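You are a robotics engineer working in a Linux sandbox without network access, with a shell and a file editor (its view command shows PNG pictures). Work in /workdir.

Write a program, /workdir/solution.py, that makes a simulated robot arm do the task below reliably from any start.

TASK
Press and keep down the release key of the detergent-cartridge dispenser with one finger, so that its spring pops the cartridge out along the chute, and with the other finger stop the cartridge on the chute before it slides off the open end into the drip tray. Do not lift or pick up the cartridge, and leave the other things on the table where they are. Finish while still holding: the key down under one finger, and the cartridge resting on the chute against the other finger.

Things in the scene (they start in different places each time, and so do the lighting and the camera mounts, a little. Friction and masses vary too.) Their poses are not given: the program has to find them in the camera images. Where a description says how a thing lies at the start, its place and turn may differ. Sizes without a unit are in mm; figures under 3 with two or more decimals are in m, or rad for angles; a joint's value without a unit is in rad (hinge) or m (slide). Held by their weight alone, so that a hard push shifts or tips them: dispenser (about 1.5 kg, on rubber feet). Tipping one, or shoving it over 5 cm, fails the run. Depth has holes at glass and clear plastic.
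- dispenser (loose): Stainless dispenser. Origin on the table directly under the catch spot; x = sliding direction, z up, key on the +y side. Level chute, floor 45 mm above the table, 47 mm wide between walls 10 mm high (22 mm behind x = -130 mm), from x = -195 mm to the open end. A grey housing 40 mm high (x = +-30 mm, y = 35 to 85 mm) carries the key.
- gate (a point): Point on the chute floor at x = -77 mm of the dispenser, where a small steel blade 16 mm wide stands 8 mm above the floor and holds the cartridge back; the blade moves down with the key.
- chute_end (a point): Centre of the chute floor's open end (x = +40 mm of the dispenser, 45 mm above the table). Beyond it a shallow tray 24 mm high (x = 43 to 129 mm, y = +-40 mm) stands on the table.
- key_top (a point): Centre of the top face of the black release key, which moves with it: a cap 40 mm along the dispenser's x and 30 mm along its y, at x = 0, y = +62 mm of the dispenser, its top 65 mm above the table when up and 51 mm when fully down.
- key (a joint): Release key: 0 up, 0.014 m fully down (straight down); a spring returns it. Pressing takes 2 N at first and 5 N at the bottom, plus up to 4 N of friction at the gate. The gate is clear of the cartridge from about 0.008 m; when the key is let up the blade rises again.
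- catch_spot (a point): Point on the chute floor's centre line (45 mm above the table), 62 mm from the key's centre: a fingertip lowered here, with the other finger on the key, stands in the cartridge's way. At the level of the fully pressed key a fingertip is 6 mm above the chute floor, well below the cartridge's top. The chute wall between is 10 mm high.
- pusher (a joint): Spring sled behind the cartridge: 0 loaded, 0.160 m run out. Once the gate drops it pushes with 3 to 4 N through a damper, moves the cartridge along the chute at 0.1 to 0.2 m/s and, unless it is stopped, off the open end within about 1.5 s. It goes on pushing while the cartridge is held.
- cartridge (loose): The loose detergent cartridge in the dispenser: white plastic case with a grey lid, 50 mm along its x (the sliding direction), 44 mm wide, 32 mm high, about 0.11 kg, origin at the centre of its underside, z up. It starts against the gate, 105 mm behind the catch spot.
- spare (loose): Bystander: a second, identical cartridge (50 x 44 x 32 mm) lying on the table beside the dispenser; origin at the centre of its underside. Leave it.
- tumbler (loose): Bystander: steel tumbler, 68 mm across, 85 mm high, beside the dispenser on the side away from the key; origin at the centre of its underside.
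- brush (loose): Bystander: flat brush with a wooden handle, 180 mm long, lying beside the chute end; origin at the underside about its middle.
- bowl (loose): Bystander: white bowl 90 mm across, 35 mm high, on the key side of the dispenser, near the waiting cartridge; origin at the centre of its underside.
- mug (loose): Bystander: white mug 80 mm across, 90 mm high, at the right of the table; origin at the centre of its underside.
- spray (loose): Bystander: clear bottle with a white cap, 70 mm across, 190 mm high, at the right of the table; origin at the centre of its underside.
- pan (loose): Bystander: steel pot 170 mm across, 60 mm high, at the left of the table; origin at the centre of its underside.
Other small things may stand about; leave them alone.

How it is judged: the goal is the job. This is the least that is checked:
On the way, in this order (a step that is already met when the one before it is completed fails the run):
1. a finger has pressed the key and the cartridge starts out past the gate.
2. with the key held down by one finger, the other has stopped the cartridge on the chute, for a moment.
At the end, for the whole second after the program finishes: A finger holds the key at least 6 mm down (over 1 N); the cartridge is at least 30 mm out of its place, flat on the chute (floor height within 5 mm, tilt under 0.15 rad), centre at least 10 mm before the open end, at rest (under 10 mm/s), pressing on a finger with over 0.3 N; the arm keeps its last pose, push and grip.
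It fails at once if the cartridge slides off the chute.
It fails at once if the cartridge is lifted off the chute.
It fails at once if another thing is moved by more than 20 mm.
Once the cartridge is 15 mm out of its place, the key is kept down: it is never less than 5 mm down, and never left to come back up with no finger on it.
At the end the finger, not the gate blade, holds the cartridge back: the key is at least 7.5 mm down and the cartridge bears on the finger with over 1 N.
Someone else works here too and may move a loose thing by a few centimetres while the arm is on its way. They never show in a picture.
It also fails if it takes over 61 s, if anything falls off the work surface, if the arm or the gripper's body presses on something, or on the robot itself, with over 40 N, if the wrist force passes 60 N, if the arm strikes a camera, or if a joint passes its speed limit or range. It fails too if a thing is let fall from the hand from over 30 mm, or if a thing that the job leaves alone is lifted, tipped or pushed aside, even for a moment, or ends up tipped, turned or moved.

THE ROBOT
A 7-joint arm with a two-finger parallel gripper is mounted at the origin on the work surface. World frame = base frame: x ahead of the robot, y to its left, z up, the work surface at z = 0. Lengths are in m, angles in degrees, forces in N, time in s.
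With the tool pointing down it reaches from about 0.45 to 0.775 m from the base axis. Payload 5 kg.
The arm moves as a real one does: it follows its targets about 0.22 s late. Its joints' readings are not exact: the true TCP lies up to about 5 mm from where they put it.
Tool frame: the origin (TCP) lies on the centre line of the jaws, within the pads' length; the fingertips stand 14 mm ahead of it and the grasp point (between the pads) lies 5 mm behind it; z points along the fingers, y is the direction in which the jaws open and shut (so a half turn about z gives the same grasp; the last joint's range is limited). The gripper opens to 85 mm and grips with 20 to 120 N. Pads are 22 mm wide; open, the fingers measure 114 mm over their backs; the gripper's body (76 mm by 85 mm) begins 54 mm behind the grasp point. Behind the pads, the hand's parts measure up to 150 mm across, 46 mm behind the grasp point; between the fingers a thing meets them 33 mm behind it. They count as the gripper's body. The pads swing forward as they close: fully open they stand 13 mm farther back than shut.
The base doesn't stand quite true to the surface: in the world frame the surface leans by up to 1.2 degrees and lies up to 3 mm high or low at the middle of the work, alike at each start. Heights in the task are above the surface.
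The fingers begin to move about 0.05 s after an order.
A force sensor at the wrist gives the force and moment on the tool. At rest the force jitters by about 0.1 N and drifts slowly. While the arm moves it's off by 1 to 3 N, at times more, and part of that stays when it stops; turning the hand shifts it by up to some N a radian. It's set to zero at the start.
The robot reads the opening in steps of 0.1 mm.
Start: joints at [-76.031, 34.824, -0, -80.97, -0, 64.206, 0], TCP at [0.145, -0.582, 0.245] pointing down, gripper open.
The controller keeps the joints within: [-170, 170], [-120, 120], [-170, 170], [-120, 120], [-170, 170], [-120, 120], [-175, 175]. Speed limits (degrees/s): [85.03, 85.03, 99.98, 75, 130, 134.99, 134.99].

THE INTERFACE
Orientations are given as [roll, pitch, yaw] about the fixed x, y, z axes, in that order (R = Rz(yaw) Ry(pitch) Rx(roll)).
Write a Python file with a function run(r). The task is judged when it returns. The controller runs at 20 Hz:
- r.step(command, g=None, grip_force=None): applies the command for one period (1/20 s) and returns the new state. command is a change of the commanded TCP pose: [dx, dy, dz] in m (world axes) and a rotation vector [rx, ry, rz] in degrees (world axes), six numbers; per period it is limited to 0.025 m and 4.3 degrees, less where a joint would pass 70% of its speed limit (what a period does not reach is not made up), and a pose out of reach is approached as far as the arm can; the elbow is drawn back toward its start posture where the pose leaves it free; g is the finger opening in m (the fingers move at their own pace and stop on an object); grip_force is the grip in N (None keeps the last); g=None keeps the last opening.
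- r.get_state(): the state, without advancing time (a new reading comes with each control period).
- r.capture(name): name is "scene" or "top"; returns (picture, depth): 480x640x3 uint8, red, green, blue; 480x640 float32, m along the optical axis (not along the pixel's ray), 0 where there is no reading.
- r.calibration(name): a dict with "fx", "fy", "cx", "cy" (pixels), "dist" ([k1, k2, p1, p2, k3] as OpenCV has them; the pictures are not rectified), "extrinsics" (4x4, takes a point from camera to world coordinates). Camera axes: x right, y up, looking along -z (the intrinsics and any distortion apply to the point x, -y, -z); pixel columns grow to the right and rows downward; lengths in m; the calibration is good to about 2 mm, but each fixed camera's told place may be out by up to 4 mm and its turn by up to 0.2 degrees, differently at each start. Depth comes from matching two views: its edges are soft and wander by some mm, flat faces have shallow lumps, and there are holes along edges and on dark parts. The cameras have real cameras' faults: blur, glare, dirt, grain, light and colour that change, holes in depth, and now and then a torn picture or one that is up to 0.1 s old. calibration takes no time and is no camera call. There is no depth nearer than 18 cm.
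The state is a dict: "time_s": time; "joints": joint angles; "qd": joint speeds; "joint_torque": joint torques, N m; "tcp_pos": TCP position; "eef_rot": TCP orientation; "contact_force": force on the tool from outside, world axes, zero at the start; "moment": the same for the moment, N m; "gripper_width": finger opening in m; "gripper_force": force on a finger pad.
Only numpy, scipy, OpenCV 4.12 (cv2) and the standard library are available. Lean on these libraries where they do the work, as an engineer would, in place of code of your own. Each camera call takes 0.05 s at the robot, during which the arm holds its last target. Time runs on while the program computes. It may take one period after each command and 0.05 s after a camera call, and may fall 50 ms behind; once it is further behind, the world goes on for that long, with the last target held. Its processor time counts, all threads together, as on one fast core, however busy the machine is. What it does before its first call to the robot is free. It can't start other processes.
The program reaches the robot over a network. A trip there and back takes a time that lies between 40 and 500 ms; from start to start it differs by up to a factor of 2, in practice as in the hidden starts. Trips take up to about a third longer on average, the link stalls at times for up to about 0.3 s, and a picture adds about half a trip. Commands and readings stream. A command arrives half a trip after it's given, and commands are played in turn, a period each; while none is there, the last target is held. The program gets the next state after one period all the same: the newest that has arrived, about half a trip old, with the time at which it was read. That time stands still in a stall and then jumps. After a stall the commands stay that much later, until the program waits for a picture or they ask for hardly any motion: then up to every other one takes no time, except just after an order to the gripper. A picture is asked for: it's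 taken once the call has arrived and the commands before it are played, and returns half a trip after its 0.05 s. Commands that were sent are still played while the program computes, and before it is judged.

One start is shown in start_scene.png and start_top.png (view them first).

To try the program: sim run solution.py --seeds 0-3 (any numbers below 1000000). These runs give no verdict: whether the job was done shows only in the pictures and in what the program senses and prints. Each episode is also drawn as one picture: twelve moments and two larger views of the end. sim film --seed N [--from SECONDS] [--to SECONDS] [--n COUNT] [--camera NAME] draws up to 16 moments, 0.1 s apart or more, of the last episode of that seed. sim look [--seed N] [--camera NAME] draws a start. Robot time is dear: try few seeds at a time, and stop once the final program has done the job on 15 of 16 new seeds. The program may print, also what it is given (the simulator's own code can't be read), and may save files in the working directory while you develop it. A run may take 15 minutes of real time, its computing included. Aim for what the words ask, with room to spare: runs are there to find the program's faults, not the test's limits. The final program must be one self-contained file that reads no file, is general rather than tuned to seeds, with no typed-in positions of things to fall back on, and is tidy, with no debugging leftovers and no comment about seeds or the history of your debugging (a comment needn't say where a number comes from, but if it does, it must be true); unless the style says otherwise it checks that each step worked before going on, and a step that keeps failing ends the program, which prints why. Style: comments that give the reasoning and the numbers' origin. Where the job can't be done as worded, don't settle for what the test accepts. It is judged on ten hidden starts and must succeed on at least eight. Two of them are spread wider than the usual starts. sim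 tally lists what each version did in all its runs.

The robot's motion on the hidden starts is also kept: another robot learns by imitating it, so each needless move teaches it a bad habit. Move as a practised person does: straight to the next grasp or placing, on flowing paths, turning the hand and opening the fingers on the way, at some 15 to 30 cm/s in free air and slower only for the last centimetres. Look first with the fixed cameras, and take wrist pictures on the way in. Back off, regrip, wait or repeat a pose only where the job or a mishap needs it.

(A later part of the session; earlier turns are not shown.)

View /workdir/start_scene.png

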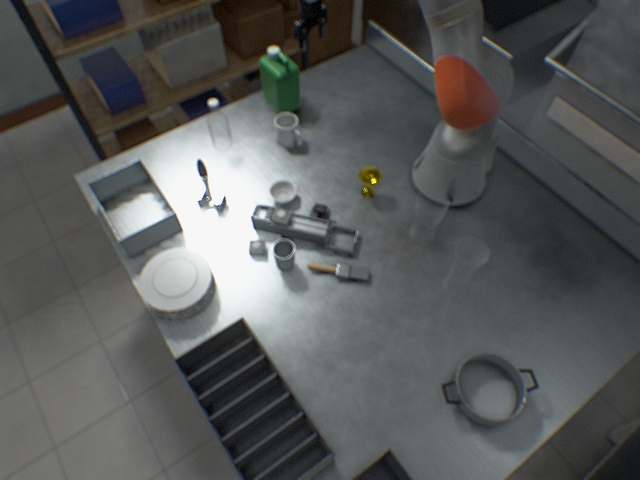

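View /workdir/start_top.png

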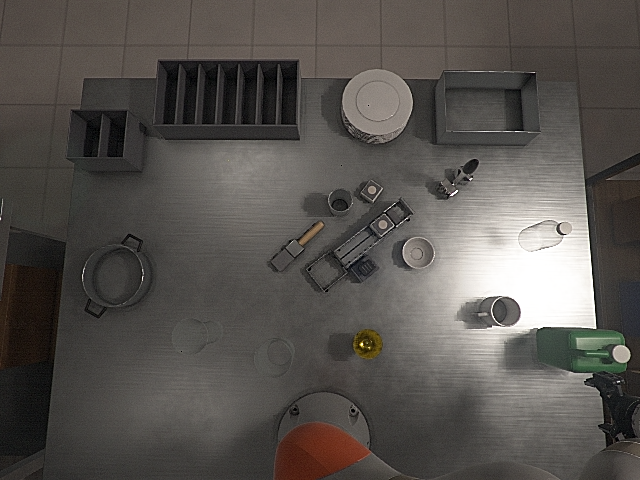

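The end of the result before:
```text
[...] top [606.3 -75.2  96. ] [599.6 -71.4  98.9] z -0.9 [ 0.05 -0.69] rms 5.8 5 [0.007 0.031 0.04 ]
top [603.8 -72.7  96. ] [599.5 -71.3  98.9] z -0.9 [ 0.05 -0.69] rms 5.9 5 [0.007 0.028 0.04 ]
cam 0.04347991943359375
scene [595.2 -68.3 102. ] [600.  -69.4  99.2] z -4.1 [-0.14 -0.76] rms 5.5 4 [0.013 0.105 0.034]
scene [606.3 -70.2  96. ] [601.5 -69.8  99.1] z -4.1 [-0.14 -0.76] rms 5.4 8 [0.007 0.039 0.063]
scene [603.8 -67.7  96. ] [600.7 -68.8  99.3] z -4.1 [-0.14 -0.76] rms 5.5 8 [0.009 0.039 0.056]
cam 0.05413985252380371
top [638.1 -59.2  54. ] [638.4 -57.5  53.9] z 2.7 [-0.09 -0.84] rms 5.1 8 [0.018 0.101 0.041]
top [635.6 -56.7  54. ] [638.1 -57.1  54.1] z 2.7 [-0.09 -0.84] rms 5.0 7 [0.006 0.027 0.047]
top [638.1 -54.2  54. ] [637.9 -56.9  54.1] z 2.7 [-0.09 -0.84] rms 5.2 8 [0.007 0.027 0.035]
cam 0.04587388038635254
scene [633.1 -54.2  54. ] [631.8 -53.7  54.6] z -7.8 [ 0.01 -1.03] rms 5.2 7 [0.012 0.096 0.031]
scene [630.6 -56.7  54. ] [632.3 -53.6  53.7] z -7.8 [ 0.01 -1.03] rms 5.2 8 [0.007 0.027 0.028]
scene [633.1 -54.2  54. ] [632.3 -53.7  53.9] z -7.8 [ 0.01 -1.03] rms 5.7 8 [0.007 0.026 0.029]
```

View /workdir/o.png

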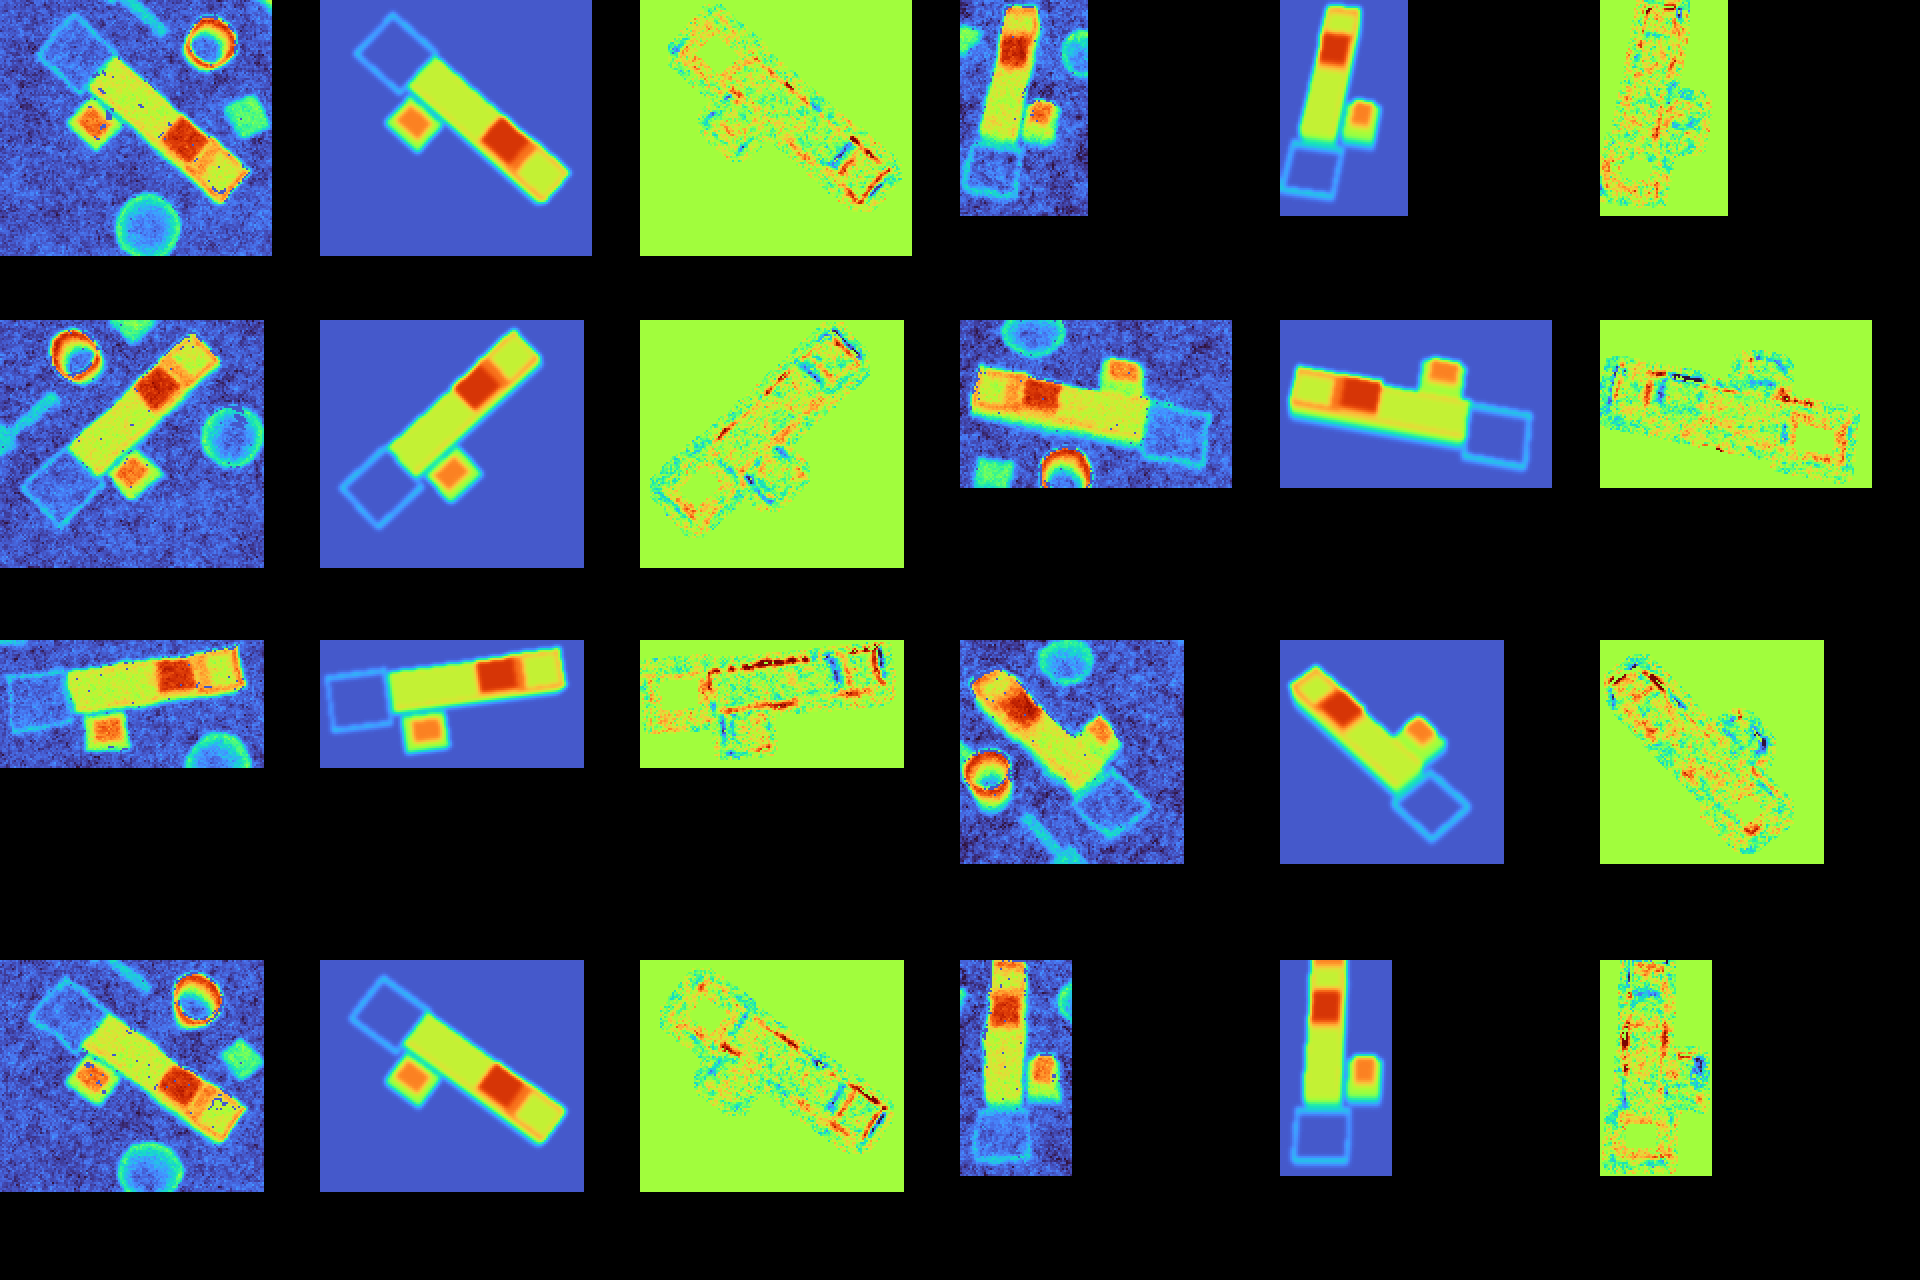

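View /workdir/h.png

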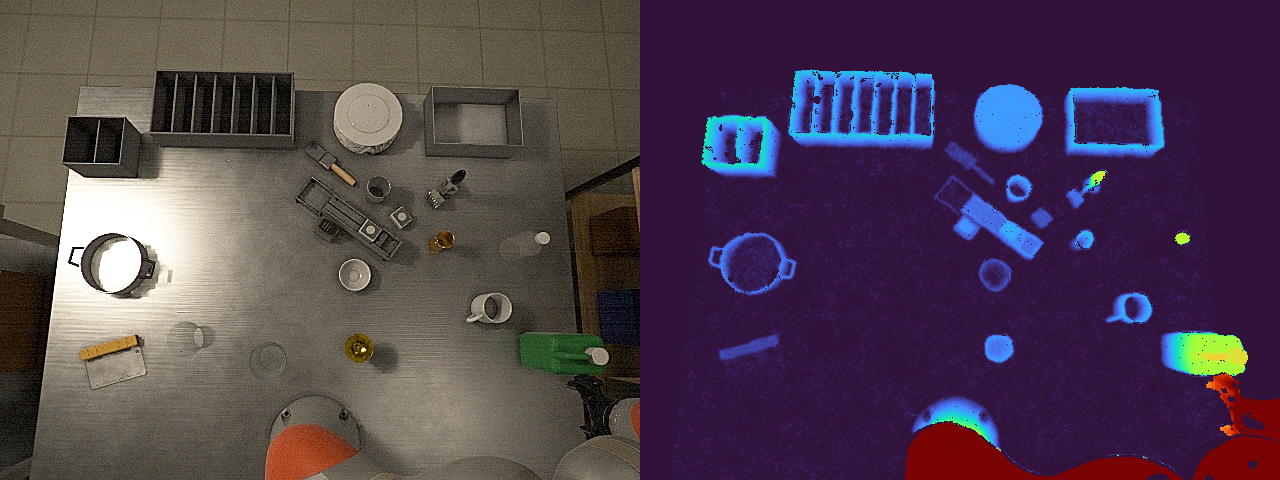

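```bash
cd /workdir; cp vis.py exp.py; cat >> exp.py <<'E'

from scipy.interpolate import BSpline
import pickle,time
def run(r):
    log=[]; caps=[]
    oc=r.capture
    class W:
        def calibration(s,n): return r.calibration(n)
        def capture(s,n):
            x=r.capture(n); caps.append((n,r.get_state()['time_s'],x)); return x
    cams=[Camera(W(),n) for n in ('top','scene')]
    poses=[]
    for c in cams:
        p=c.look(); poses.append(refine(c,p,search(p,poses[0] if poses else None))[0])
    Ts=[c.table@planar(*q) for c,q in zip(cams,poses)]
    T=np.eye(4); T[:3,3]=np.mean([t[:3,3] for t in Ts],0); T[:3,:3]=Rotation.from_matrix([t[:3,:3] for t in Ts]).mean().as_matrix()
    s=r.get_state(); pos=s['tcp_pos'].copy(); rot=Rotation.from_euler('xyz',s['eef_rot'],degrees=True)
    def step(p,R,g=None):
        nonlocal pos,rot
        s=r.step(np.r_[p-pos,(R*rot.inv()).as_rotvec(degrees=True)],g); pos,rot=p,R
        log.append((pos.copy(),s)); return s
    goal=min((Rotation.from_matrix(T[:3,:3])*Rotation.from_euler('xyz',[180,0,a],degrees=True) for a in (0,180)),key=lambda R:(R*rot.inv()).magnitude())
    at=lambda h:apply(T,np.array([0,.031,h+.010]))
    h=at(.105); pol=lambda p:np.array([np.hypot(p[0],p[1]),np.arctan2(p[1],p[0]),p[2]])
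    a,b=pol(pos),pol(h); up=lambda f:np.r_[(a+(b-a)*f)[:2],.31]
    C=np.array([a,up(0),up(.25),up(.7),up(1),b]); sp=BSpline([0]*4+[1/3,2/3]+[1]*4,C,3)
    q=sp(np.linspace(0,1,300)); P=np.c_[q[:,0]*np.cos(q[:,1]),q[:,0]*np.sin(q[:,1]),q[:,2]]
    L=np.r_[0,np.cumsum(np.linalg.norm(np.diff(P,axis=0),axis=1))]
    n=int(L[-1]/.28*20)+12; v=np.minimum(1,np.minimum(np.arange(n)+.5,np.arange(n)[::-1]+.5)/12); u=np.cumsum(v)/v.sum()
    r0=rot; rv=(goal*r0.inv()).as_rotvec()
    for x in u:
        w=np.clip((x-.05)/.85,0,1); w=w*w*(3-2*w)
        step(np.array([np.interp(x*L[-1],L,P[:,k]) for k in range(3)]),Rotation.from_rotvec(rv*w)*r0,.054 if x>.3 else None)
    for c,q in zip(cams[::-1],poses[::-1]):
        p=c.look(); q2=refine(c,p,search(p,q))[0]; print(c.name,np.round(q*[1e3,1e3,57.3],1),np.round(q2*[1e3,1e3,57.3],1))
        if c.name=='scene': T=T@np.linalg.inv(planar(*q))@planar(*q2)
    for i in range(10): s=step(pos+(at(.105)-pos)/(10-i),rot)
    f0=s['contact_force'].copy(); z=.105; k0=len(log)
    while z>.04:
        z-=.002 if z>.078 else .0004
        s=step(at(z),rot)
        if s['contact_force'][2]-f0[2]>13: break
    for i in range(30): step(pos,rot)
    for c in cams: c.look()
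    Ti=np.linalg.inv(T)
    for p,s in log[k0-14::2]:
        print('%.2f cmd %.1f'%(s['time_s'],apply(Ti,p)[2]*1e3-10),np.round(apply(Ti,s['tcp_pos'])*1e3-[0,31,10],1),np.round(Ti[:3,:3]@s['contact_force'],1),np.round(Ti[:3,:3]@s['moment'],2),round(s['gripper_width']*1e3,1),round(s['gripper_force'],1))
    pickle.dump(dict(caps=caps,log=log,T=T,cal={n:r.calibration(n) for n in ('top','scene')}),open('data/e%d.pkl'%(time.time_ns()//1000000),'wb'))
E
sim run exp.py --seeds 0-1 --film; ls pics
```

```text
seed 0: stopped at 10.50 s: the force at the wrist passed 60 N (10.5 s, 0.11 s of it while the program computed)
  peaks (forces smoothed over 0.04 s; joint_speed as a share of its limit): {'wrist_N': 61.05, 'joint_speed': 0.46}
  printed:
    scene [ 535.  -122.6   46.6] [ 533.2 -123.2   46.1]
    top [ 545.7 -119.9   47.2] [ 547.2 -120.2   47.1]
seed 1: stopped at 11.55 s: the force at the wrist passed 60 N (11.55 s, 0.06 s of it while the program computed)
  peaks (forces smoothed over 0.04 s; joint_speed as a share of its limit): {'wrist_N': 61.46, 'joint_speed': 0.31}
  printed:
    scene [509.3 227.9 133.2] [509.7 228.2 133.1]
    top [504.6 231.6 132.7] [502.1 230.8 133.4]
seed 0 drawn, picture: /workdir/pics/film_6_0.png
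seed 1 drawn, picture: /workdir/pics/film_6_1.png
2 run
film_6_0.png
film_6_1.png
```

View /workdir/pics/film_6_0.png

```bash
cd /workdir; ls data; sim film --seed 0 --from 8 --to 10.5 --n 12; sim look --camera foo
```

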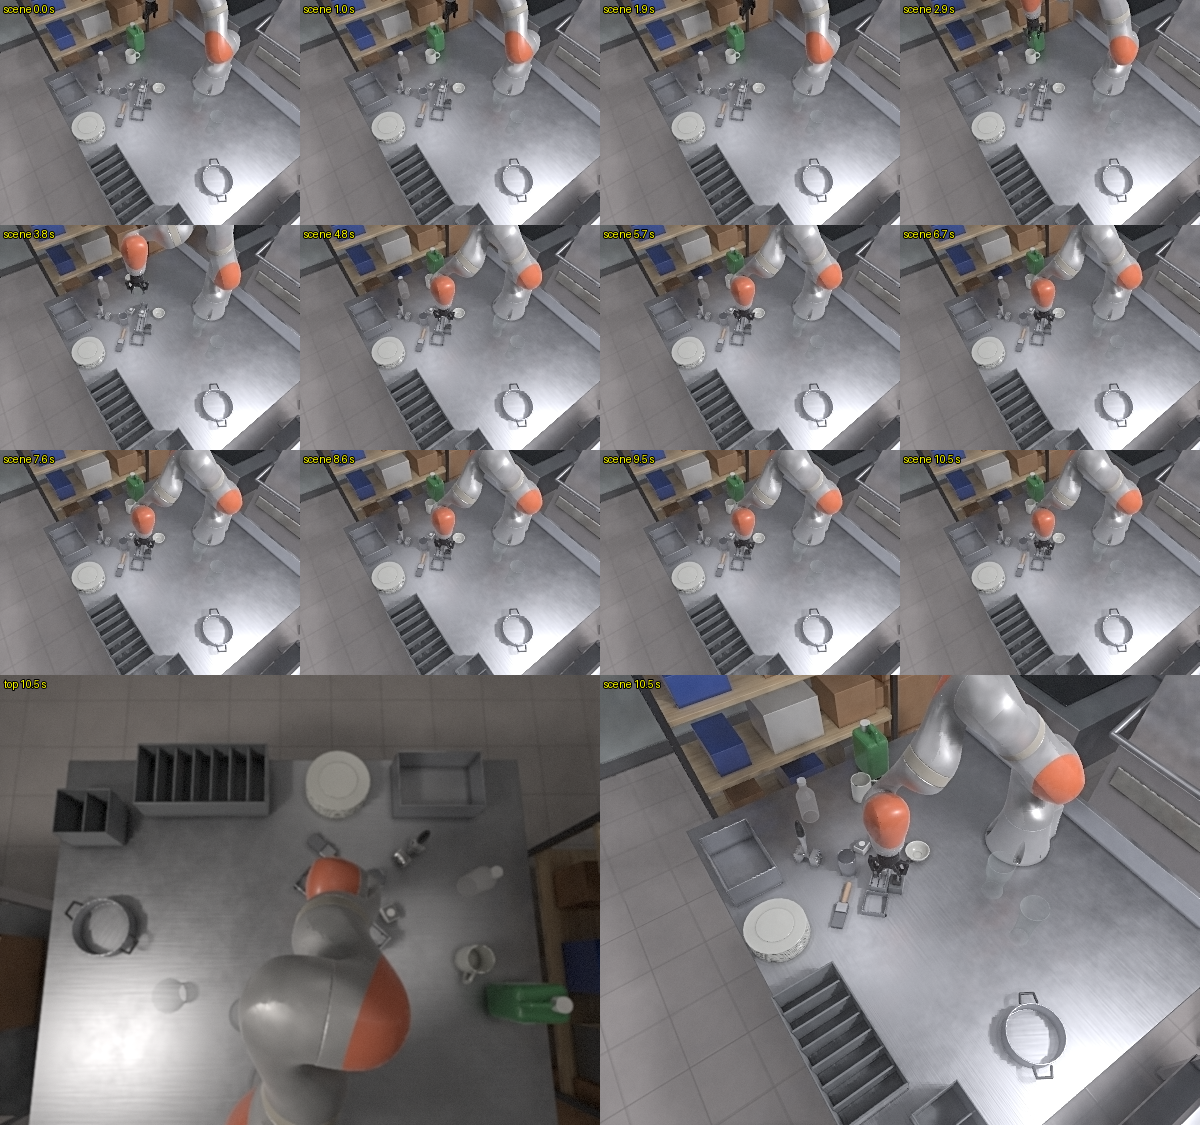

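```text
g1799214734106.pkl
g1799214734724.pkl
g1799214735652.pkl
g1799214736517.pkl
picture: /workdir/pics/part_0_0.png
refused: cameras: scene, top
```

```bash
cd /workdir; python3 - <<'E'
s=open('exp.py').read()
s=s.replace("z-=.002 if z>.078 else .0004","z-=.002 if z>.078 else (.0006 if z>.061 else .00012)").replace("f0[2]>13","f0[2]>10")
open('exp.py','w').write(s)
E
sim run exp.py --seeds 1-2
```

```text
seed 1: ran (17.06 s, 0.06 s of it while the program computed)
  peaks (forces smoothed over 0.04 s; joint_speed as a share of its limit): {'wrist_N': 39.05, 'joint_speed': 0.31}
  printed:
    scene [509.3 227.9 133.2] [509.7 228.2 133.1]
    top [504.6 231.6 132.7] [502.1 230.8 133.4]
    5.30 cmd 110.3 [-19.4   4.5 204.1] [ 0.8 -0.3  0.5] [-0.02 -0.03  0.01] 54.0 0.0
    5.40 cmd 105.6 [-10.7   2.1 179.9] [ 0.6 -0.2 -0.8] [-0.01 -0.03  0.01] 54.0 0.0
    6.45 cmd 105.0 [ -0.    0.5 105. ] [ 0.4 -0.4  0. ] [0.   0.01 0.01] 54.0 0.0
    6.54 cmd 105.0 [ -0.    0.5 105. ] [ 0.5 -0.3 -0. ] [0.   0.01 0.  ] 54.0 0.0
    6.66 cmd 105.0 [ -0.    0.5 105. ] [ 0.4 -0.3 -0. ] [0.   0.01 0.01] 54.0 0.0
    6.77 cmd 105.0 [ -0.    0.5 105. ] [ 0.3 -0.4  0.1] [0.   0.01 0.01] 54.0 0.0
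    6.85 cmd 105.0 [ -0.    0.5 105. ] [ 0.5 -0.5 -0. ] [0.   0.01 0.01] 54.0 0.0
    6.96 cmd 103.0 [ -0.    0.4 105. ] [ 0.5 -0.6  0. ] [0.   0.01 0.01] 54.0 0.0
    7.06 cmd 99.0 [ -0.    0.3 105. ] [ 0.4 -0.6 -0. ] [0.   0.01 0.01] 54.0 0.0
    7.17 cmd 95.0 [ -0.    0.3 105. ] [ 0.3 -0.4 -0. ] [0.   0.01 0.01] 54.0 0.0
    7.26 cmd 91.0 [ -0.    0.2 105. ] [ 0.3 -0.4 -0. ] [0.01 0.01 0.01] 54.0 0.0
    7.35 cmd 87.0 [-0.000e+00  1.000e-01  1.046e+02] [ 0.3 -0.1  0.5] [-0.    0.02  0.01] 54.0 0.0
    7.45 cmd 83.0 [ -0.   -0.  102.6] [ 0.2 -0.5  0.4] [-0.01  0.01  0.  ] 54.0 0.0
    7.56 cmd 79.0 [ 0.  -0.  99.1] [ 0.1 -0.3  0.1] [0.   0.02 0.  ] 54.0 0.0
    7.67 cmd 76.4 [ 0.  -0.  95.1] [-0.4 -0.2 -0. ] [0.   0.01 0.02] 54.0 0.0
    7.76 cmd 75.2 [ 0.  -0.  91.6] [-0.4 -0.3  0.7] [0.   0.02 0.02] 54.0 0.0
    7.83 cmd 74.0 [ 0.  -0.  88.6] [ 0.5 -0.4  0.4] [0.   0.01 0.01] 54.0 0.0
    7.97 cmd 72.8 [ 0.  -0.  83.3] [-0.4 -0.9  0.2] [-0.    0.02  0.01] 54.0 0.0
    8.05 cmd 71.6 [ 0.   0.  80.3] [ 0.5 -0.6 -0.4] [0.01 0.01 0.01] 54.0 0.0
    8.15 cmd 70.4 [ 0.   0.  77.7] [ 0.  -0.7  0.2] [-0.    0.01  0.01] 54.0 0.0
    8.27 cmd 69.2 [ 0.   0.  75.6] [ 0.3 -0.4 -0.1] [-0.01  0.01  0.01] 54.0 0.0
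    8.35 cmd 68.0 [ 0.   0.  74.5] [ 0.1 -0.3  0.1] [0.   0.02 0.01] 54.0 0.0
    8.47 cmd 66.8 [ 0. -0. 73.] [ 0.1 -0.5 -0. ] [0.   0.01 0.  ] 54.0 0.0
    8.53 cmd 65.6 [ 0.   0.  72.1] [ 0.3 -0.4  0.1] [-0.    0.01  0.01] 54.0 0.0
    8.66 cmd 64.4 [ 0.  -0.  70.6] [ 0.3 -0.4 -0. ] [0.   0.01 0.01] 54.0 0.0
    8.77 cmd 63.2 [ 0.  -0.  69.3] [ 0.  -0.7  0.2] [0.   0.01 0.01] 54.0 0.0
    8.85 cmd 62.0 [ 0.  -0.  68.3] [ 0.1 -0.6  0.2] [-0.    0.02  0.01] 54.0 0.0
    8.97 cmd 60.8 [ 0.  -0.  66.9] [ 0.2 -0.4  0. ] [-0.    0.01  0.01] 54.0 0.0
    9.07 cmd 60.6 [ 0.  -0.  65.7] [ 0.4 -0.1  2.7] [ 0.18 -0.02 -0.  ] 54.0 1.3
    9.16 cmd 60.3 [ 0.  -0.  64.6] [0.1 0.1 3.2] [ 0.2  -0.02  0.  ] 54.0 1.4
    9.26 cmd 60.1 [-0.  -0.  63.5] [ 0.4 -0.1  3.3] [ 0.22 -0.03  0.  ] 54.0 1.5
    9.37 cmd 59.8 [-0.   0.  62.2] [0.2 0.1 3.4] [ 0.23 -0.02 -0.  ] 54.0 1.7
    9.47 cmd 59.6 [-0.   0.  61.3] [ 0.3 -0.   3.4] [ 0.24 -0.02  0.01] 54.0 1.7
    9.56 cmd 59.4 [-0.   0.  60.9] [ 0.3 -0.1  3.7] [ 0.26 -0.03 -0.  ] 54.0 1.8
    9.67 cmd 59.1 [-0.   0.  60.5] [ 0.3 -0.   3.7] [ 0.27 -0.03  0.  ] 54.0 1.8
    9.76 cmd 58.9 [-0.   0.  60.2] [0.4 0.2 4. ] [ 0.28 -0.03 -0.  ] 54.0 1.8
    9.87 cmd 58.6 [-0.   0.  59.9] [0.3 0.3 3.8] [ 0.28 -0.03  0.  ] 54.0 1.9
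    9.97 cmd 58.4 [-0.   0.  59.7] [0.5 0.4 3.7] [ 0.29 -0.04 -0.01] 54.0 1.9
    10.06 cmd 58.2 [-0.   0.  59.5] [0.5 0.3 3.9] [ 0.3  -0.04 -0.  ] 54.0 1.9
    10.16 cmd 57.9 [-0.   0.  59.2] [0.3 0.4 4.1] [ 0.3  -0.04  0.01] 54.0 1.9
    10.27 cmd 57.7 [-0.  0. 59.] [0.2 0.3 4. ] [ 0.31 -0.03  0.  ] 54.0 2.0
    10.37 cmd 57.4 [-0.   0.  58.7] [0.3 0.4 3.8] [ 0.3  -0.03  0.  ] 54.0 1.9
    10.47 cmd 57.2 [-0.  -0.  58.5] [ 0.  -0.1  2.9] [0.2  0.01 0.  ] 54.0 1.3
    10.56 cmd 57.0 [-0.  -0.  58.3] [ 0.  -0.   3.2] [0.22 0.02 0.01] 54.0 1.6
    10.66 cmd 56.7 [-0. -0. 58.] [ 0.2 -0.1  3.6] [0.24 0.02 0.  ] 54.0 1.6
    10.74 cmd 56.5 [-0.  -0.  57.8] [-0.1 -0.1  3.4] [ 0.23  0.01 -0.  ] 54.0 1.7
    10.86 cmd 56.2 [-0.  -0.  57.5] [ 3.  -0.8  4.9] [ 0.12 -1.1   0.24] 54.0 5.3
    10.96 cmd 56.0 [ 0.  -0.  57.4] [1.  0.5 7.1] [ 0.32 -0.12  0.17] 54.0 3.4
    11.05 cmd 55.8 [ 0.  -0.  57.2] [1.1 0.6 7. ] [ 0.32 -0.13  0.18] 54.0 3.4
    11.15 cmd 55.5 [ 0.  -0.  56.9] [0.9 0.7 6.8] [ 0.33 -0.13  0.18] 54.0 3.4
    11.26 cmd 55.3 [ 0.  -0.  56.7] [0.9 0.7 7.2] [ 0.34 -0.13  0.18] 54.0 3.5
    11.36 cmd 55.0 [ 0.  -0.  56.4] [0.9 0.7 7.2] [ 0.33 -0.12  0.18] 54.0 3.5
    11.46 cmd 54.8 [ 0.  -0.  56.2] [0.9 0.8 7.4] [ 0.34 -0.13  0.18] 54.0 3.5
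    11.56 cmd 54.6 [ 0.  -0.  55.9] [0.9 0.9 7.4] [ 0.35 -0.13  0.19] 54.0 3.6
    11.67 cmd 54.3 [ 0.  -0.  55.7] [0.8 1.1 7.3] [ 0.36 -0.13  0.18] 54.0 3.6
    11.77 cmd 54.1 [ 0.  -0.  55.4] [0.9 0.9 7.5] [ 0.36 -0.14  0.19] 54.0 3.7
    11.87 cmd 53.8 [ 0.  -0.  55.2] [1.  1.1 7.5] [ 0.37 -0.13  0.18] 54.0 3.7
    11.95 cmd 53.6 [ 0. -0. 55.] [0.9 1.2 7.6] [ 0.37 -0.14  0.19] 54.0 3.7
    12.06 cmd 53.4 [ 0.  -0.  54.7] [1.  1.1 7.8] [ 0.38 -0.14  0.19] 54.0 3.8
    12.15 cmd 53.1 [ 0.  -0.  54.5] [1.  1.2 7.6] [ 0.38 -0.14  0.19] 54.0 3.8
    12.23 cmd 52.9 [ 0.  -0.  54.3] [1.1 1.2 7.8] [ 0.39 -0.14  0.19] 54.0 3.8
    12.36 cmd 52.6 [ 0. -0. 54.] [1.1 1.1 7.9] [ 0.39 -0.14  0.2 ] 54.0 3.9
    12.47 cmd 52.4 [ 0.  -0.  53.8] [1.1 1.2 8.3] [ 0.4  -0.14  0.19] 54.0 3.9
    12.57 cmd 52.2 [ 0.  -0.  53.5] [1.1 1.2 8.4] [ 0.41 -0.14  0.2 ] 54.0 4.0
    12.66 cmd 51.9 [ 0.  -0.  53.3] [1.4 1.4 8.5] [ 0.41 -0.14  0.2 ] 54.0 4.0
    12.75 cmd 51.7 [ 0.  -0.  53.1] [1.4 1.5 8.6] [ 0.41 -0.14  0.2 ] 54.0 4.0
    12.85 cmd 51.4 [ 0.  -0.  52.9] [1.4 1.1 8.6] [ 0.42 -0.14  0.2 ] 54.0 4.1
    12.96 cmd 51.2 [ 0.  -0.  52.6] [1.3 1.2 8.8] [ 0.42 -0.14  0.21] 54.0 4.1
    13.05 cmd 51.0 [ 0.  -0.  52.4] [1.4 1.4 8.8] [ 0.43 -0.14  0.21] 54.0 4.2
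    13.16 cmd 50.7 [ 0.  -0.  52.1] [ 1.5  2.  11.5] [ 0.6  -0.18  0.2 ] 54.0 5.5
    13.27 cmd 50.7 [ 0. -0. 52.] [ 2.1  2.7 17.5] [ 1.01 -0.27  0.21] 54.0 8.5
    13.36 cmd 50.7 [ 0.  -0.1 51.9] [ 2.3  3.8 22.4] [ 1.35 -0.35  0.21] 54.1 11.0
    13.46 cmd 50.7 [ 0.  -0.1 51.7] [ 2.8  4.7 28. ] [ 1.69 -0.44  0.21] 54.1 13.7
    13.55 cmd 50.7 [ 0.  -0.1 51.6] [ 3.2  5.6 32.9] [ 2.02 -0.51  0.21] 54.1 16.1
    13.66 cmd 50.7 [ 0.  -0.1 51.5] [ 3.6  6.3 36.4] [ 2.27 -0.57  0.2 ] 54.1 17.8
    13.76 cmd 50.7 [ 0.  -0.1 51.5] [ 3.7  6.6 37.7] [ 2.37 -0.6   0.2 ] 54.1 18.4
    13.86 cmd 50.7 [ 0.  -0.1 51.5] [ 3.8  6.5 37.9] [ 2.41 -0.6   0.2 ] 54.1 18.7
    13.96 cmd 50.7 [ 0.  -0.1 51.4] [ 3.8  6.8 38.2] [ 2.43 -0.61  0.2 ] 54.1 18.7
    14.06 cmd 50.7 [ 0.  -0.1 51.4] [ 3.7  6.6 38.2] [ 2.43 -0.61  0.2 ] 54.1 18.8
    14.16 cmd 50.7 [ 0.  -0.1 51.4] [ 3.8  6.7 38.4] [ 2.43 -0.61  0.19] 54.1 18.8
    14.26 cmd 50.7 [ 0.  -0.1 51.4] [ 3.6  6.9 38.4] [ 2.44 -0.61  0.2 ] 54.1 18.8
    14.36 cmd 50.7 [ 0.  -0.1 51.4] [ 3.8  6.8 38.5] [ 2.43 -0.61  0.2 ] 54.1 18.8
    14.46 cmd 50.7 [ 0.  -0.1 51.4] [ 3.8  6.8 38.1] [ 2.43 -0.6   0.2 ] 54.1 18.8
    14.56 cmd 50.7 [ 0.  -0.1 51.4] [ 3.8  6.7 38.5] [ 2.44 -0.61  0.2 ] 54.1 18.8
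    14.66 cmd 50.7 [ 0.  -0.1 51.4] [ 3.8  6.8 38.3] [ 2.44 -0.6   0.21] 54.1 18.8
seed 2: ran (18.08 s, 0.05 s of it while the program computed)
  peaks (forces smoothed over 0.04 s; joint_speed as a share of its limit): {'wrist_N': 43.3, 'joint_speed': 0.39}
  printed:
    scene [632.3 -53.6  54. ] [630.9 -53.4  55.4]
    top [638.4 -57.5  53.9] [638.5 -55.8  54.5]
    4.95 cmd 110.3 [-35.1 -21.  249.6] [0.4 0.3 0.3] [-0.   -0.04  0.  ] 54.0 0.0
    5.03 cmd 105.6 [-24.3 -15.8 233. ] [0.1 0.3 0. ] [ 0.01 -0.04  0.01] 54.0 0.0
    6.62 cmd 105.0 [  1.3  -1.2 105. ] [-0.3 -0.1  0.3] [-0.01  0.01  0.  ] 54.0 0.0
    6.76 cmd 105.0 [  1.3  -1.2 105. ] [-0.3 -0.1  0. ] [-0.01  0.    0.  ] 54.0 0.0
    6.82 cmd 105.0 [  1.3  -1.2 105. ] [-0.2  0.   0.2] [-0.01  0.01  0.01] 54.0 0.0
    6.96 cmd 105.0 [  1.3  -1.2 105. ] [-0.1 -0.   0.2] [-0.01  0.01  0.01] 54.0 0.0
    7.06 cmd 105.0 [  1.3  -1.2 105. ] [-0.2 -0.1  0.2] [-0.01 -0.    0.01] 54.0 0.0
    7.16 cmd 103.0 [  1.3  -1.2 105. ] [-0.4  0.1  0.1] [-0.01  0.    0.01] 54.0 0.0
    7.22 cmd 99.0 [  1.3  -1.2 105. ] [-0.2  0.   0.2] [-0.01  0.    0.01] 54.0 0.0
    7.35 cmd 95.0 [  1.1  -1.  105. ] [-0.3  0.3  0.1] [-0.01  0.    0.  ] 54.0 0.0
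    7.46 cmd 91.0 [  0.8  -0.7 105. ] [-0.1  0.2  0.1] [-0.01  0.01  0.  ] 54.0 0.0
    7.54 cmd 87.0 [  0.6  -0.5 105. ] [-0.3  0.2 -0. ] [-0.01  0.01  0.  ] 54.0 0.0
    7.66 cmd 83.0 [  0.3  -0.3 105. ] [-0.2  0.   0.4] [-0.01  0.    0.01] 54.0 0.0
    7.75 cmd 79.0 [  0.2  -0.2 104.1] [-0.4  0.1  0. ] [-0.    0.01  0.  ] 54.0 0.0
    7.86 cmd 76.4 [ 1.000e-01 -1.000e-01  1.014e+02] [-0.8  0.3  0.3] [-0.01  0.01  0.01] 54.0 0.0
    7.94 cmd 75.2 [ 0.  -0.1 98.6] [-0.6 -0.1  0.1] [-0.    0.01  0.01] 54.0 0.0
    8.05 cmd 74.0 [ 0.  -0.  94.5] [-0.   0.   0.3] [-0.01  0.01  0.  ] 54.0 0.0
    8.12 cmd 72.8 [ 0.  -0.  91.6] [-0.1 -0.   0.7] [-0.01  0.    0.01] 54.0 0.0
    8.23 cmd 71.6 [ 0.  -0.  87.3] [-0.4  0.2  0.2] [-0.01  0.    0.01] 54.0 0.0
    8.36 cmd 70.4 [ 0.  -0.  82.3] [-0.5  0.2 -0.2] [-0.01  0.01  0.  ] 54.0 0.0
    8.44 cmd 69.2 [-0.   0.  79.5] [-0.3 -0.8 -0.4] [-0.01  0.   -0.  ] 54.0 0.0
    8.56 cmd 68.0 [-0.   0.  76.9] [-0.5 -0.2 -0.4] [-0.02 -0.    0.01] 54.0 0.0
    8.66 cmd 66.8 [-0.   0.  75.3] [-0.4 -0.2 -0.1] [-0.01  0.    0.01] 54.0 0.0
    8.75 cmd 65.6 [-0.  0. 74.] [-0.4 -0.2 -0.3] [-0.01  0.    0.  ] 54.0 0.0
    8.85 cmd 64.4 [-0.  -0.  72.7] [-0.4 -0.2  0.1] [-0.  0.  0.] 54.0 0.0
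    8.96 cmd 63.2 [-0.  -0.  71.4] [-0.3 -0.  -0.1] [-0.01  0.01  0.  ] 54.0 0.0
    9.05 cmd 62.0 [-0.  -0.  70.3] [-0.4 -0.3  0. ] [-0.01 -0.    0.  ] 54.0 0.0
    9.16 cmd 60.8 [-0. -0. 69.] [-0.6 -0.4 -0.3] [-0.01  0.    0.01] 54.0 0.0
    9.26 cmd 60.6 [ 0.  -0.  67.8] [-0.3 -0.2 -0.3] [-0.01 -0.01 -0.  ] 54.0 0.0
    9.35 cmd 60.3 [ 0.  -0.  66.7] [-0.1 -0.2  0.1] [-0.01  0.01  0.  ] 54.0 0.0
    9.44 cmd 60.1 [ 0.  -0.  65.7] [-0.7  0.3  2.9] [0.18 0.08 0.02] 54.0 1.3
    9.55 cmd 59.8 [ 0.  -0.  64.4] [-0.9  0.6  2.9] [0.2  0.09 0.02] 54.0 1.4
    9.65 cmd 59.6 [ 0.  -0.  63.2] [-0.9  0.4  3.4] [0.22 0.09 0.02] 54.0 1.5
    9.76 cmd 59.4 [ 0. -0. 62.] [-1.   0.7  3.4] [0.22 0.09 0.02] 54.0 1.7
    9.82 cmd 59.1 [ 0.  -0.  61.5] [-0.9  0.8  3.1] [0.23 0.09 0.01] 54.0 1.7
    9.96 cmd 58.9 [ 0.  -0.  60.8] [-1.   0.7  3.4] [0.25 0.11 0.02] 54.0 1.8
    10.05 cmd 58.6 [ 0.  -0.  60.5] [-0.9  0.6  3.8] [0.26 0.1  0.02] 54.0 1.8
    10.14 cmd 58.4 [ 0.  -0.  60.2] [-0.8  0.7  3.5] [0.26 0.11 0.03] 54.0 1.8
    10.26 cmd 58.2 [ 0.  -0.  59.9] [-1.1  0.6  3.7] [0.26 0.11 0.02] 54.0 1.9
    10.33 cmd 57.9 [ 0.  -0.  59.7] [-0.9  0.7  3.6] [0.27 0.11 0.03] 54.0 1.9
    10.41 cmd 57.7 [ 0.  -0.  59.5] [-0.9  0.7  3.8] [0.27 0.11 0.02] 54.0 1.9
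    10.52 cmd 57.4 [ 0.  -0.  59.3] [-0.9  0.6  3.5] [0.27 0.11 0.02] 54.0 1.9
    10.66 cmd 57.2 [ 0.  -0.  58.9] [-0.7  0.7  3.7] [0.28 0.12 0.03] 54.0 2.0
    10.75 cmd 57.0 [ 0.  -0.  58.7] [-0.8  0.6  3.5] [0.27 0.12 0.03] 54.0 1.9
    10.81 cmd 56.7 [ 0.  -0.  58.6] [-0.8  0.7  4. ] [0.29 0.12 0.02] 54.0 2.0
    10.94 cmd 56.5 [ 0.  -0.  58.2] [-1.   0.4  3. ] [0.2  0.1  0.02] 54.0 1.6
    11.05 cmd 56.2 [ 0. -0. 58.] [-0.9  0.3  3.2] [0.21 0.11 0.02] 54.0 1.6
    11.13 cmd 56.0 [ 0.  -0.  57.8] [-0.9  0.3  3.2] [0.22 0.11 0.01] 54.0 1.7
    11.24 cmd 55.8 [-0.  -0.  57.5] [-1.1  0.4  3.4] [0.23 0.12 0.01] 54.0 1.7
    11.33 cmd 55.5 [ 0.1 -0.  57.4] [-0.7  1.2  6.4] [0.28 0.13 0.18] 54.0 3.1
    11.46 cmd 55.3 [ 0.1 -0.1 57.1] [-0.8  1.1  6.4] [0.28 0.13 0.19] 54.0 3.2
    11.56 cmd 55.0 [ 0.1 -0.1 56.9] [-0.8  1.1  6.4] [0.28 0.13 0.19] 54.0 3.2
    11.65 cmd 54.8 [ 0.1 -0.1 56.7] [-0.9  1.1  6.6] [0.28 0.13 0.19] 54.0 3.2
    11.76 cmd 54.6 [ 0.1 -0.1 56.4] [-0.6  1.   6.6] [0.29 0.14 0.19] 54.0 3.2
    11.84 cmd 54.3 [ 0.1 -0.1 56.2] [-0.7  0.9  6.6] [0.3  0.13 0.19] 54.0 3.3
    11.96 cmd 54.1 [ 0.1 -0.1 55.9] [-0.7  1.   6.9] [0.3  0.14 0.19] 54.0 3.3
    12.06 cmd 53.8 [ 0.1 -0.1 55.7] [-0.8  0.9  6.6] [0.31 0.14 0.19] 54.0 3.3
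    12.16 cmd 53.6 [ 0.1 -0.1 55.4] [-0.7  1.1  6.7] [0.31 0.14 0.19] 54.0 3.4
    12.26 cmd 53.4 [ 0.1 -0.1 55.2] [-0.8  0.9  6.9] [0.31 0.15 0.2 ] 54.0 3.4
    12.35 cmd 53.1 [ 0.1 -0.1 55. ] [-0.7  0.8  6.9] [0.32 0.15 0.19] 54.0 3.4
    12.44 cmd 52.9 [ 0.1 -0.1 54.7] [-0.7  0.9  6.9] [0.32 0.14 0.2 ] 54.0 3.4
    12.53 cmd 52.6 [ 0.1 -0.1 54.5] [-0.8  1.   6.8] [0.32 0.15 0.19] 54.0 3.4
    12.64 cmd 52.4 [ 0.1 -0.1 54.3] [-1.   1.1  7.2] [0.32 0.15 0.2 ] 54.0 3.5
    12.75 cmd 52.2 [ 0.1 -0.1 54. ] [-0.7  1.   7.1] [0.33 0.15 0.19] 54.0 3.5
    12.85 cmd 51.9 [ 0.1 -0.1 53.8] [-0.9  1.3  7.3] [0.33 0.15 0.2 ] 54.0 3.5
    12.96 cmd 51.7 [ 0.1 -0.1 53.5] [-0.7  0.9  7.2] [0.33 0.15 0.19] 54.0 3.5
    13.05 cmd 51.4 [ 0.1 -0.1 53.3] [-0.7  1.2  7.2] [0.34 0.16 0.19] 54.0 3.6
    13.12 cmd 51.2 [ 0.1 -0.1 53.1] [-0.7  1.2  7.3] [0.34 0.15 0.2 ] 54.0 3.6
    13.23 cmd 51.0 [ 0.1 -0.1 52.9] [-0.9  1.4  7.2] [0.34 0.16 0.2 ] 54.0 3.6
    13.36 cmd 50.7 [ 0.1 -0.1 52.6] [-0.9  1.2  7.5] [0.35 0.16 0.2 ] 54.0 3.6
    13.46 cmd 50.5 [ 0.1 -0.1 52.3] [-1.1  1.3  7.5] [0.35 0.16 0.2 ] 54.0 3.7
    13.54 cmd 50.2 [ 0.1 -0.1 52.1] [-1.3  2.   9.9] [0.52 0.21 0.19] 54.0 4.9
    13.62 cmd 50.1 [ 0.1 -0.1 52. ] [-1.6  2.5 13.7] [0.82 0.3  0.2 ] 54.0 6.7
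    13.75 cmd 50.1 [ 0.1 -0.1 51.9] [-2.2  3.8 19.2] [1.23 0.46 0.22] 54.0 9.5
    13.86 cmd 50.1 [ 0.1 -0.1 51.7] [-3.   4.4 23.5] [1.57 0.59 0.23] 54.1 11.8
    13.95 cmd 50.1 [ 0.1 -0.1 51.6] [-3.3  5.3 27.3] [1.86 0.69 0.25] 54.1 13.7
    14.03 cmd 50.1 [ 0.1 -0.1 51.5] [-3.7  6.1 30.8] [2.11 0.79 0.27] 54.1 15.4
    14.11 cmd 50.1 [ 0.1 -0.1 51.4] [-4.   6.8 35.3] [2.44 0.9  0.27] 54.1 17.6
    14.23 cmd 50.1 [ 0.2 -0.1 51.3] [-4.8  7.8 39.7] [2.77 1.03 0.29] 54.1 19.8
    14.36 cmd 50.1 [ 0.2 -0.1 51.3] [-5.1  8.2 41.1] [2.89 1.08 0.3 ] 54.1 20.4
    14.44 cmd 50.1 [ 0.2 -0.1 51.3] [-5.   8.2 41.5] [2.92 1.11 0.31] 54.1 20.6
    14.55 cmd 50.1 [ 0.2 -0.1 51.3] [-5.1  8.4 41.5] [2.94 1.11 0.3 ] 54.1 20.7
    14.64 cmd 50.1 [ 0.2 -0.1 51.3] [-5.   8.5 41.7] [2.95 1.11 0.3 ] 54.1 20.7
    14.75 cmd 50.1 [ 0.2 -0.1 51.2] [-5.1  8.2 41.8] [2.95 1.11 0.31] 54.1 20.7
    14.83 cmd 50.1 [ 0.2 -0.1 51.3] [-5.1  8.4 41.8] [2.95 1.12 0.3 ] 54.1 20.7
    14.96 cmd 50.1 [ 0.2 -0.1 51.3] [-5.1  8.5 41.8] [2.95 1.11 0.31] 54.1 20.7
    15.05 cmd 50.1 [ 0.2 -0.1 51.2] [-5.   8.4 41.8] [2.95 1.12 0.3 ] 54.1 20.7
seed 1 drawn, picture: /workdir/pics/film_8_1.png
seed 2 drawn, picture: /workdir/pics/film_8_2.png
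2 run
```

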